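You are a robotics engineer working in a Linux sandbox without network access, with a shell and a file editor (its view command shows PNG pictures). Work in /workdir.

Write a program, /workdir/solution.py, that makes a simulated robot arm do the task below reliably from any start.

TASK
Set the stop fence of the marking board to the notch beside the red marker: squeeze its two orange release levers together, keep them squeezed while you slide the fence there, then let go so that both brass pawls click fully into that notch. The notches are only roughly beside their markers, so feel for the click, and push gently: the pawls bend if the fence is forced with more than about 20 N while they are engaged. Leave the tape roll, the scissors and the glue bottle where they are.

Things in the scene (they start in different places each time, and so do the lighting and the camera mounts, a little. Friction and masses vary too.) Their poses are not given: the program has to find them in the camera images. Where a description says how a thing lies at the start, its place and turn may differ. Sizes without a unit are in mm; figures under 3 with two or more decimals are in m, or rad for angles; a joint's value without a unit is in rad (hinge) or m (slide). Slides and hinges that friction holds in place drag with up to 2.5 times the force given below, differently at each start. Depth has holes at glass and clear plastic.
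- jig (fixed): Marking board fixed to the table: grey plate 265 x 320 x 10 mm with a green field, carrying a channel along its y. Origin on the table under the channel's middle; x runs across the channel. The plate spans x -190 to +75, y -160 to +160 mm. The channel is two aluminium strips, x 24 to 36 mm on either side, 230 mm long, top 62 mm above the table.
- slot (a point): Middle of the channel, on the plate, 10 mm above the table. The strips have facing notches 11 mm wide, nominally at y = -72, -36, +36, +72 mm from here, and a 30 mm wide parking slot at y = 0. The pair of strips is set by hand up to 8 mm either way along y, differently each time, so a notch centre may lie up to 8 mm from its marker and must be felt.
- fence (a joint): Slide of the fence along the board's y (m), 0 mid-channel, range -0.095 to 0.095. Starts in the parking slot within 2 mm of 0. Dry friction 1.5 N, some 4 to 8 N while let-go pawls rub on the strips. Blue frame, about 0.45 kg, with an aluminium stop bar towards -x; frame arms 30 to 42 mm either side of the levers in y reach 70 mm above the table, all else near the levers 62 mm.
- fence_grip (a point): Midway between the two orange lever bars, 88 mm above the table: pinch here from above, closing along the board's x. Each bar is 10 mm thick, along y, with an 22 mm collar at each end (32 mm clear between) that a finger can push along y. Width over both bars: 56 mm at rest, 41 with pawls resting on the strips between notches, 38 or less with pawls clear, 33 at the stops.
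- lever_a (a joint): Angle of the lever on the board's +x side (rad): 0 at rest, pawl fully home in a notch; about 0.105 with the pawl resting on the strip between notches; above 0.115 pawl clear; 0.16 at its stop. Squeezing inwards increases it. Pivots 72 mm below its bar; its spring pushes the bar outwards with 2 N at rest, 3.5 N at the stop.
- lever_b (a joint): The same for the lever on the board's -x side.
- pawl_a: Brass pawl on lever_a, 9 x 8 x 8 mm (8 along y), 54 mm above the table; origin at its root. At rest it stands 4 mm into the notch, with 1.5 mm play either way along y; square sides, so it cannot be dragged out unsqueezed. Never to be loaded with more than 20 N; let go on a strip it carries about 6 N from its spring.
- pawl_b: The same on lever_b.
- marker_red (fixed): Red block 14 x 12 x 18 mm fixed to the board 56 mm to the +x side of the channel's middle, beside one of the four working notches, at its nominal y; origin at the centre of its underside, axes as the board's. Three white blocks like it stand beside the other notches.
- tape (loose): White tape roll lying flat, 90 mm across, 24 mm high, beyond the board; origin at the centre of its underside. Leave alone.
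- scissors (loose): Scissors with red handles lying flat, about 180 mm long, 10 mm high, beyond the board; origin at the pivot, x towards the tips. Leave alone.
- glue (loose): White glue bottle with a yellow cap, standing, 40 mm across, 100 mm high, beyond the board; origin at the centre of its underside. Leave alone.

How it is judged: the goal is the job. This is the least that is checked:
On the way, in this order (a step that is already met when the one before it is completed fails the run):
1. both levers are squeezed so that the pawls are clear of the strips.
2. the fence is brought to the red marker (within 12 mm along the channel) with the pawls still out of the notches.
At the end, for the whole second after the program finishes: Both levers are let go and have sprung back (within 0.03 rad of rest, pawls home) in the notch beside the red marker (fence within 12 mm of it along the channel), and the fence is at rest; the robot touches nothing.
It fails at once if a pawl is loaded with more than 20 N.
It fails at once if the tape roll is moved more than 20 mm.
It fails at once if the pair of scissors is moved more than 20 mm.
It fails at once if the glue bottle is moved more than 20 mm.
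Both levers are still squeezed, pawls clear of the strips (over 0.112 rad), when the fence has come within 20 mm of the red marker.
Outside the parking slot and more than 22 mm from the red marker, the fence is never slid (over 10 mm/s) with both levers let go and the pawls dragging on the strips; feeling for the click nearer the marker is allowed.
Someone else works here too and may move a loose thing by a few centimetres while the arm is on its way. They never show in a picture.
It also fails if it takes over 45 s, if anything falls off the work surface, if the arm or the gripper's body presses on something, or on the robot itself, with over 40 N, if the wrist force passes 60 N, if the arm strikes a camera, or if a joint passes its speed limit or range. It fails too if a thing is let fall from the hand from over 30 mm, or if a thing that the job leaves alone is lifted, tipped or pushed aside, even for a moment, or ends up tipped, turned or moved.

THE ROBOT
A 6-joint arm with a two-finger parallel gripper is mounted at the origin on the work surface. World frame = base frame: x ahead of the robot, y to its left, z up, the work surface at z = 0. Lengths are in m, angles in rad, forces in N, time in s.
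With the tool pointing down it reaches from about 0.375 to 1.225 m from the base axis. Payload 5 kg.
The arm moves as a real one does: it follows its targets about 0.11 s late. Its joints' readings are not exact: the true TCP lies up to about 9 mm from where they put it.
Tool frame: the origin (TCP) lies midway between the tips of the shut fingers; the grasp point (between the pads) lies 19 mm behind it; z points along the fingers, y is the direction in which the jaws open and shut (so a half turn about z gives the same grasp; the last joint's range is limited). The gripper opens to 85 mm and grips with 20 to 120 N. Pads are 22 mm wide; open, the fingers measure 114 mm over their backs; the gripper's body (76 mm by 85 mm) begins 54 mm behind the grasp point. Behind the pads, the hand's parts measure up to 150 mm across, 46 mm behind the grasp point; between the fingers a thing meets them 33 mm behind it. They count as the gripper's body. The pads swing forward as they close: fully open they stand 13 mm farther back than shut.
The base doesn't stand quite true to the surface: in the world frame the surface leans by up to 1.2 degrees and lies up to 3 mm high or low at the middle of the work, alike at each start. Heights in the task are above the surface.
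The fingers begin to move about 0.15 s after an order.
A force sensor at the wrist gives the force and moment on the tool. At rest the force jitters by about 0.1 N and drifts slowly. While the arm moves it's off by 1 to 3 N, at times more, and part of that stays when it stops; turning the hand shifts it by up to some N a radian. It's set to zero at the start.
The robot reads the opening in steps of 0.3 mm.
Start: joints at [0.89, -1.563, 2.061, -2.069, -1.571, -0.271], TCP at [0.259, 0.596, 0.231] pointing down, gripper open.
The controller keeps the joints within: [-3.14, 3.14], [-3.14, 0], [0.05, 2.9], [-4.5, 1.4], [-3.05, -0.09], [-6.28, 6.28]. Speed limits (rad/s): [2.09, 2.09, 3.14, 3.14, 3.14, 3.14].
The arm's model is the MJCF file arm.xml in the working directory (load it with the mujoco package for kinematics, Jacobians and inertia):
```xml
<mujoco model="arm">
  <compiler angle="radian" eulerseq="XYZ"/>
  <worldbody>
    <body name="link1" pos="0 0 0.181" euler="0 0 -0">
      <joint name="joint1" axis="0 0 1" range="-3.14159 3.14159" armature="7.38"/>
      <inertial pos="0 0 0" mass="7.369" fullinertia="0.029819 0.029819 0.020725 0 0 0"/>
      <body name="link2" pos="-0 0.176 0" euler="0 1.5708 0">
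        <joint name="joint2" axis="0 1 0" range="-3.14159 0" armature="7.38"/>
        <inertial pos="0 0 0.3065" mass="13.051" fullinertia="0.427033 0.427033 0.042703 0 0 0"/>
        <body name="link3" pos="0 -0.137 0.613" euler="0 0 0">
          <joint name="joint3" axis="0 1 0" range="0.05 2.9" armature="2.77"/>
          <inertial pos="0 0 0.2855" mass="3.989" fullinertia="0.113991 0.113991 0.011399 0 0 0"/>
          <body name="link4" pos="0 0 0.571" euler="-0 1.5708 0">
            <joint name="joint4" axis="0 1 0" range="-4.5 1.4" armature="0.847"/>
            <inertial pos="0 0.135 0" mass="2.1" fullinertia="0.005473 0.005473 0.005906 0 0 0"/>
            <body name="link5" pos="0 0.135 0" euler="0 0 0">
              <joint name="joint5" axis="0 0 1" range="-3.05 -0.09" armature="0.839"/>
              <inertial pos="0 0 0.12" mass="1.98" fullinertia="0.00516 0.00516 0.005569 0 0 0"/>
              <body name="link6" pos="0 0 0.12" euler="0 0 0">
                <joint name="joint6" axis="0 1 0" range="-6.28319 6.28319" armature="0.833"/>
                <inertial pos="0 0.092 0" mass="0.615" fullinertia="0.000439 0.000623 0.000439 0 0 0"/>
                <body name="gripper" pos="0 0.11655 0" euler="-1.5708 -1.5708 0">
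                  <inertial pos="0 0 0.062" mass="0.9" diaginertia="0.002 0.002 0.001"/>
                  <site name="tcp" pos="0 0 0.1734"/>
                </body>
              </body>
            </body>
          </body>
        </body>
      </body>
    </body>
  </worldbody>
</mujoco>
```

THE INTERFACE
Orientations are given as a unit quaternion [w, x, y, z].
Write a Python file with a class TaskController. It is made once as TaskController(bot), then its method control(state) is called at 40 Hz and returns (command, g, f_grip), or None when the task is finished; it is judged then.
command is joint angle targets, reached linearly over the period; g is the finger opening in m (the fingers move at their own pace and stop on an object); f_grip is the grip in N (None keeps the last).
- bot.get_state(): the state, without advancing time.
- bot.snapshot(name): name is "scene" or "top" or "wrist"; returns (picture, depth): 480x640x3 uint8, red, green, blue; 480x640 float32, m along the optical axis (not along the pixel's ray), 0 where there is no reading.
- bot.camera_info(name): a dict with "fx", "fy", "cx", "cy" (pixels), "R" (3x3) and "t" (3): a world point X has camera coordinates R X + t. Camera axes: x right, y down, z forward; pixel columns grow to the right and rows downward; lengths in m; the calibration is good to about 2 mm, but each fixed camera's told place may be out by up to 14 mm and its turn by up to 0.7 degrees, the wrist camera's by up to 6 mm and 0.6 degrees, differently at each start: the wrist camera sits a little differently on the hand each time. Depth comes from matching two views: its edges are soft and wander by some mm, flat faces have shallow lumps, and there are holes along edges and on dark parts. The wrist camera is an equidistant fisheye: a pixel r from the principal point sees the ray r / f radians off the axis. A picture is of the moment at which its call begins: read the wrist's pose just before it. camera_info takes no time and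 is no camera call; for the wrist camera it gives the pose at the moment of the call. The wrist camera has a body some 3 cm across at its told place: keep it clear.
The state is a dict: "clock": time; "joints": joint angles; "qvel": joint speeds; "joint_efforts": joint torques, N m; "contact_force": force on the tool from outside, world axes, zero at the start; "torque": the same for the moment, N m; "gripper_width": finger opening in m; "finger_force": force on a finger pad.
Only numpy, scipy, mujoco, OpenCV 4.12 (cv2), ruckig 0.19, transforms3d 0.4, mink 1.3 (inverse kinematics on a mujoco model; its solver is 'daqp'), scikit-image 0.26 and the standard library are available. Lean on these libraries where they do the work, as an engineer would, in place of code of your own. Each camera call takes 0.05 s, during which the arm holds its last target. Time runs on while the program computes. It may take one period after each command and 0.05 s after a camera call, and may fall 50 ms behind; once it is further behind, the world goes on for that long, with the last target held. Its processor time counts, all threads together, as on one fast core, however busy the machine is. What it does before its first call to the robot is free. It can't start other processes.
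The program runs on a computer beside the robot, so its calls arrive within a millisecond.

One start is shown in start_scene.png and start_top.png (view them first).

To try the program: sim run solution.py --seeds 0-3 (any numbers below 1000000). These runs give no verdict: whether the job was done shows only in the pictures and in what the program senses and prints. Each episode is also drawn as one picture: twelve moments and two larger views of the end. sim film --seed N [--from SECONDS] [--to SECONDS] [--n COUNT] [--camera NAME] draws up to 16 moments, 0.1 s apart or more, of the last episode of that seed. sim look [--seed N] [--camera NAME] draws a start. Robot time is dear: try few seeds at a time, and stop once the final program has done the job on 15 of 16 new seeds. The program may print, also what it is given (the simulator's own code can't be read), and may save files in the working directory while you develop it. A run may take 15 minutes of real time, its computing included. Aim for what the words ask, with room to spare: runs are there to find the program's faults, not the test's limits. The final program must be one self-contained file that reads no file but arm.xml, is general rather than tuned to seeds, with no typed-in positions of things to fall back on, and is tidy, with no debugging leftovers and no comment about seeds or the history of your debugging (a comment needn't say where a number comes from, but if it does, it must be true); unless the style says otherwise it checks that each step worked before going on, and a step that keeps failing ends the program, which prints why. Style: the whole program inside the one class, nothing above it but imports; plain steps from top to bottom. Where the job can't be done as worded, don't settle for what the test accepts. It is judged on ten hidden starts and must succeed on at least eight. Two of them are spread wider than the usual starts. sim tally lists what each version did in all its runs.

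View /workdir/start_scene.png

View /workdir/start_top.png

```bash
cd /workdir; ls -la; sim --help; sim run --help; sim look --help; sim film --help; nproc
```

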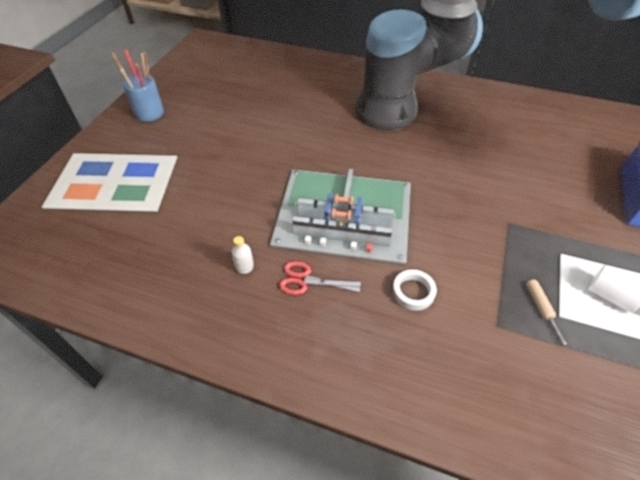

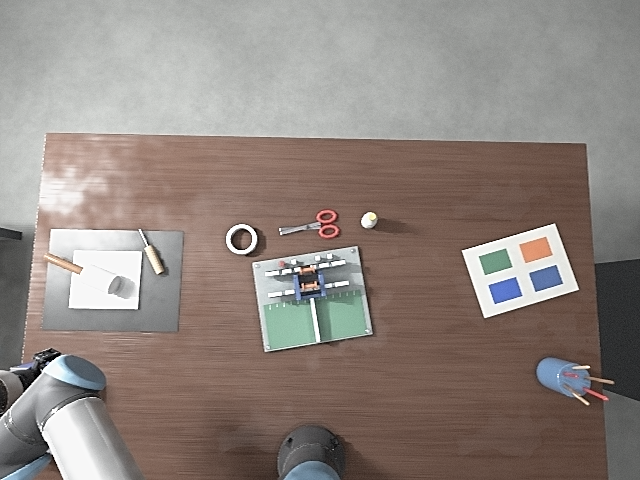

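```text
total 820
drwxr-xr-x  3 agent agent   4096 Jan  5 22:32 .
drwxr-xr-x 23 root  root    4096 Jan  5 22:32 ..
-rw-r--r--  1 agent agent   1916 Jan  1  1970 arm.xml
drwxr-xr-x  2 agent agent   4096 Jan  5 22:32 pics
-rw-r--r--  1 agent agent 394918 Jan  1  1970 start_scene.png
-rw-r--r--  1 agent agent 423714 Jan  1  1970 start_top.png
usage: sim [-h] {run,look,film,tally} ...

positional arguments:
  {run,look,film,tally}

options:
  -h, --help            show this help message and exit
usage: sim run [-h] [--seeds SEEDS] [--film] program

positional arguments:
  program

options:
  -h, --help     show this help message and exit
  --seeds SEEDS
  --film
usage: sim look [-h] [--seed SEED] [--camera CAMERA]

options:
  -h, --help       show this help message and exit
  --seed SEED
  --camera CAMERA
usage: sim film [-h] [--seed SEED] [--from START] [--to STOP] [--n N]
                [--camera CAMERA]

options:
  -h, --help       show this help message and exit
  --seed SEED
  --from START
  --to STOP
  --n N
  --camera CAMERA
4
```

```bash
cd /workdir; mkdir -p d; cat > ex0.py <<'E'
import numpy as np, pickle, time
class TaskController:
    def __init__(s,bot):
        d={}
        for n in ['top','scene','wrist']:
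            i=bot.camera_info(n); d[n]=(i,)+tuple(bot.snapshot(n)); print(n,i, -np.array(i['R']).T@i['t'])
        d['state']=bot.get_state(); print(d['state'])
        pickle.dump(d,open('d/s%d.pkl'%(int(d['top'][1].astype(int).sum())%100000),'wb'))
    def control(s,st): return None
E
sim run ex0.py --seeds 0-3; ls d pics; sim look --seed 0 --camera wrist
```

```text
seed 0: ran (1.45 s)
  peaks (forces smoothed over 0.04 s; joint_speed as a share of its limit): {'wrist_N': 0.01, 'joint_speed': 0.0}
  printed:
    top {'fx': 415.7382958250582, 'fy': 415.7382958250582, 'cx': 320.11097200666336, 'cy': 240.54728570529548, 'R': array([[-0.01294797, -0.99987568,  0.00899851],
           [-0.9918382 ,  0.01170125, -0.12696485],
           [ 0.12684377, -0.01056901, -0.9918664 ]]), 't': array([-1.15140112e-03,  6.38623364e-01,  1.15342254e+00])} [0.48709168 0.00356658 1.22513414]
    scene {'fx': 434.92158551588193, 'fy': 434.92158551588193, 'cx': 313.76983445395166, 'cy': 244.6405650298731, 'R': array([[-0.337273  ,  0.94135707,  0.00968448],
           [ 0.73830614,  0.27087771, -0.6176806 ],
           [-0.58408131, -0.20117687, -0.78636944]]), 't': array([ 0.19823432, -0.40491736,  1.39487107])} [1.18053017 0.20368961 0.84485459]
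    wrist {'fx': 396.5175072836214, 'fy': 396.5175072836214, 'cx': 321.25028199577105, 'cy': 239.9767500609418, 'R': array([[ 9.16941996e-01, -3.99020518e-01, -4.05825173e-05],
           [-3.80913381e-01, -8.75362401e-01,  2.97734217e-01],
           [-1.18837586e-01, -2.72989549e-01, -9.54648802e-01]]), 't': array([-0.01016406,  0.58240477,  0.57305184])} [0.29926572 0.66219673 0.37366102]
    {'clock': 0.15, 'joints': array([ 0.88999686, -1.5632936 ,  2.06119805, -2.0688114 , -1.57079753,
           -0.27099721]), 'qvel': array([-3.49153941e-04,  7.06797269e-05,  7.65295955e-04,  7.99562255e-04,
           -1.03870687e-03,  6.12772675e-04]), 'joint_efforts': array([-6.49047090e-01, -4.14396465e+01, -4.19286571e+01, -4.16538399e+00,
           -8.82851882e-03, -3.09232537e-03]), 'contact_force': array([-0.02137074,  0.08906542, -0.0603194 ]), 'torque': array([ 0.00224419, -0.00365549,  0.00135268]), 'finger_force': 0.0, 'gripper_width': 0.08536500000000001}
seed 1: ran (1.45 s)
  peaks (forces smoothed over 0.04 s; joint_speed as a share of its limit): {'wrist_N': 0.01, 'joint_speed': 0.0}
  printed:
    top {'fx': 415.7382958250582, 'fy': 415.7382958250582, 'cx': 320.11097200666336, 'cy': 240.54728570529548, 'R': array([[-0.01976083, -0.99980405, -0.00117491],
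           [-0.99046566,  0.01973647, -0.1363387 ],
           [ 0.13633517, -0.00153046, -0.99066159]]), 't': array([0.02781324, 0.62421642, 1.16581993])} [0.45987229 0.0172722  1.24007055]
    scene {'fx': 434.92158551588193, 'fy': 434.92158551588193, 'cx': 313.76983445395166, 'cy': 244.6405650298731, 'R': array([[-0.29257417,  0.95622673,  0.00555012],
           [ 0.74543586,  0.23170672, -0.6250099 ],
           [-0.59893718, -0.17872449, -0.78059709]]), 't': array([ 0.16642873, -0.42763224,  1.36701837])} [1.18622327 0.18426133 0.79889248]
    wrist {'fx': 396.5175072836214, 'fy': 396.5175072836214, 'cx': 321.25028199577105, 'cy': 239.9767500609418, 'R': array([[ 9.16941996e-01, -3.99020518e-01, -4.05825173e-05],
           [-3.80913381e-01, -8.75362401e-01,  2.97734217e-01],
           [-1.18837586e-01, -2.72989549e-01, -9.54648802e-01]]), 't': array([-0.01016254,  0.58240345,  0.5730576 ])} [0.29926451 0.66219775 0.3736669 ]
    {'clock': 0.15, 'joints': array([ 0.89000347, -1.56329628,  2.06119236, -2.06878136, -1.57080071,
           -0.27099777]), 'qvel': array([-0.00101765,  0.00240004, -0.00135728,  0.00024002, -0.0012499 ,
           -0.00203393]), 'joint_efforts': array([-6.58380065e-01, -4.14432995e+01, -4.19276623e+01, -4.17261099e+00,
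           -8.65444384e-03, -2.72668404e-04]), 'contact_force': array([ 0.07631684, -0.00387758,  0.00684566]), 'torque': array([ 0.00491623, -0.00101931,  0.00360846]), 'finger_force': 0.0, 'gripper_width': 0.08536500000000001}
seed 2: ran (1.45 s)
  peaks (forces smoothed over 0.04 s; joint_speed as a share of its limit): {'wrist_N': 0.01, 'joint_speed': 0.0}
  printed:
    top {'fx': 415.7382958250582, 'fy': 415.7382958250582, 'cx': 320.11097200666336, 'cy': 240.54728570529548, 'R': array([[ 0.01352184, -0.9993911 ,  0.03216503],
           [-0.9907355 , -0.01773814, -0.13464218],
           [ 0.13513075, -0.03004642, -0.9903721 ]]), 't': array([-0.01631404,  0.64343501,  1.17817633])} [0.47848666 0.03050922 1.2539912 ]
    scene {'fx': 434.92158551588193, 'fy': 434.92158551588193, 'cx': 313.76983445395166, 'cy': 244.6405650298731, 'R': array([[-0.34302356,  0.93926572, -0.01071203],
           [ 0.73530268,  0.26140412, -0.62529821],
           [-0.58452101, -0.2223686 , -0.78031237]]), 't': array([ 0.21641367, -0.42241304,  1.38945607])} [1.19700269 0.21612197 0.82239386]
    wrist {'fx': 396.5175072836214, 'fy': 396.5175072836214, 'cx': 321.25028199577105, 'cy': 239.9767500609418, 'R': array([[ 9.16941996e-01, -3.99020518e-01, -4.05825173e-05],
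           [-3.80913381e-01, -8.75362401e-01,  2.97734217e-01],
           [-1.18837586e-01, -2.72989549e-01, -9.54648802e-01]]), 't': array([-0.01015544,  0.58239528,  0.57305985])} [0.29925515 0.66219405 0.37367149]
    {'clock': 0.15, 'joints': array([ 0.89001584, -1.56328987,  2.06120765, -2.06881154, -1.57081753,
           -0.27102144]), 'qvel': array([-0.00180181,  0.00100944,  0.00118243, -0.00097537,  0.0014655 ,
           -0.00080121]), 'joint_efforts': array([-6.57342744e-01, -4.14362914e+01, -4.19226998e+01, -4.16578355e+00,
           -1.39272094e-02, -2.99516265e-03]), 'contact_force': array([-0.05842679,  0.02300604,  0.04150432]), 'torque': array([0.00156962, 0.00545573, 0.00041697]), 'finger_force': 0.0, 'gripper_width': 0.08536500000000001}
seed 3: ran (1.45 s)
  peaks (forces smoothed over 0.04 s; joint_speed as a share of its limit): {'wrist_N': 0.01, 'joint_speed': 0.0}
  printed:
    top {'fx': 415.7382958250582, 'fy': 415.7382958250582, 'cx': 320.11097200666336, 'cy': 240.54728570529548, 'R': array([[ 0.02359376, -0.99971188,  0.0044143 ],
           [-0.9945371 , -0.02392028, -0.10160603],
           [ 0.10168235, -0.00199291, -0.99481492]]), 't': array([-0.0029076 ,  0.61556739,  1.19683832])} [0.49057587 0.01420298 1.25319081]
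    scene {'fx': 434.92158551588193, 'fy': 434.92158551588193, 'cx': 313.76983445395166, 'cy': 244.6405650298731, 'R': array([[-0.33093954,  0.94358335, -0.01137926],
           [ 0.74126685,  0.25248178, -0.6219135 ],
           [-0.58395417, -0.21425084, -0.78300326]]), 't': array([ 0.21505009, -0.4271363 ,  1.38891405])} [1.19885271 0.20250245 0.82432951]
    wrist {'fx': 396.5175072836214, 'fy': 396.5175072836214, 'cx': 321.25028199577105, 'cy': 239.9767500609418, 'R': array([[ 9.16941996e-01, -3.99020518e-01, -4.05825173e-05],
           [-3.80913381e-01, -8.75362401e-01,  2.97734217e-01],
           [-1.18837586e-01, -2.72989549e-01, -9.54648802e-01]]), 't': array([-0.01016122,  0.58240172,  0.57305515])} [0.29926234 0.6621961  0.37366508]
    {'clock': 0.15, 'joints': array([ 0.88999296, -1.56328464,  2.06120397, -2.06879961, -1.57078485,
           -0.27099818]), 'qvel': array([-0.00087348, -0.00089896,  0.00076175,  0.00077386,  0.00057063,
           -0.00019664]), 'joint_efforts': array([-6.54330250e-01, -4.14375817e+01, -4.19327992e+01, -4.15942991e+00,
           -6.36636739e-03,  4.72344406e-03]), 'contact_force': array([ 0.03736853, -0.04231063, -0.09317417]), 'torque': array([ 0.00279846,  0.00332296, -0.00270533]), 'finger_force': 0.0, 'gripper_width': 0.08536500000000001}
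4 run
d:
s52739.pkl
s66571.pkl
s86478.pkl
s92098.pkl

pics:
picture: /workdir/pics/look_1.png
```

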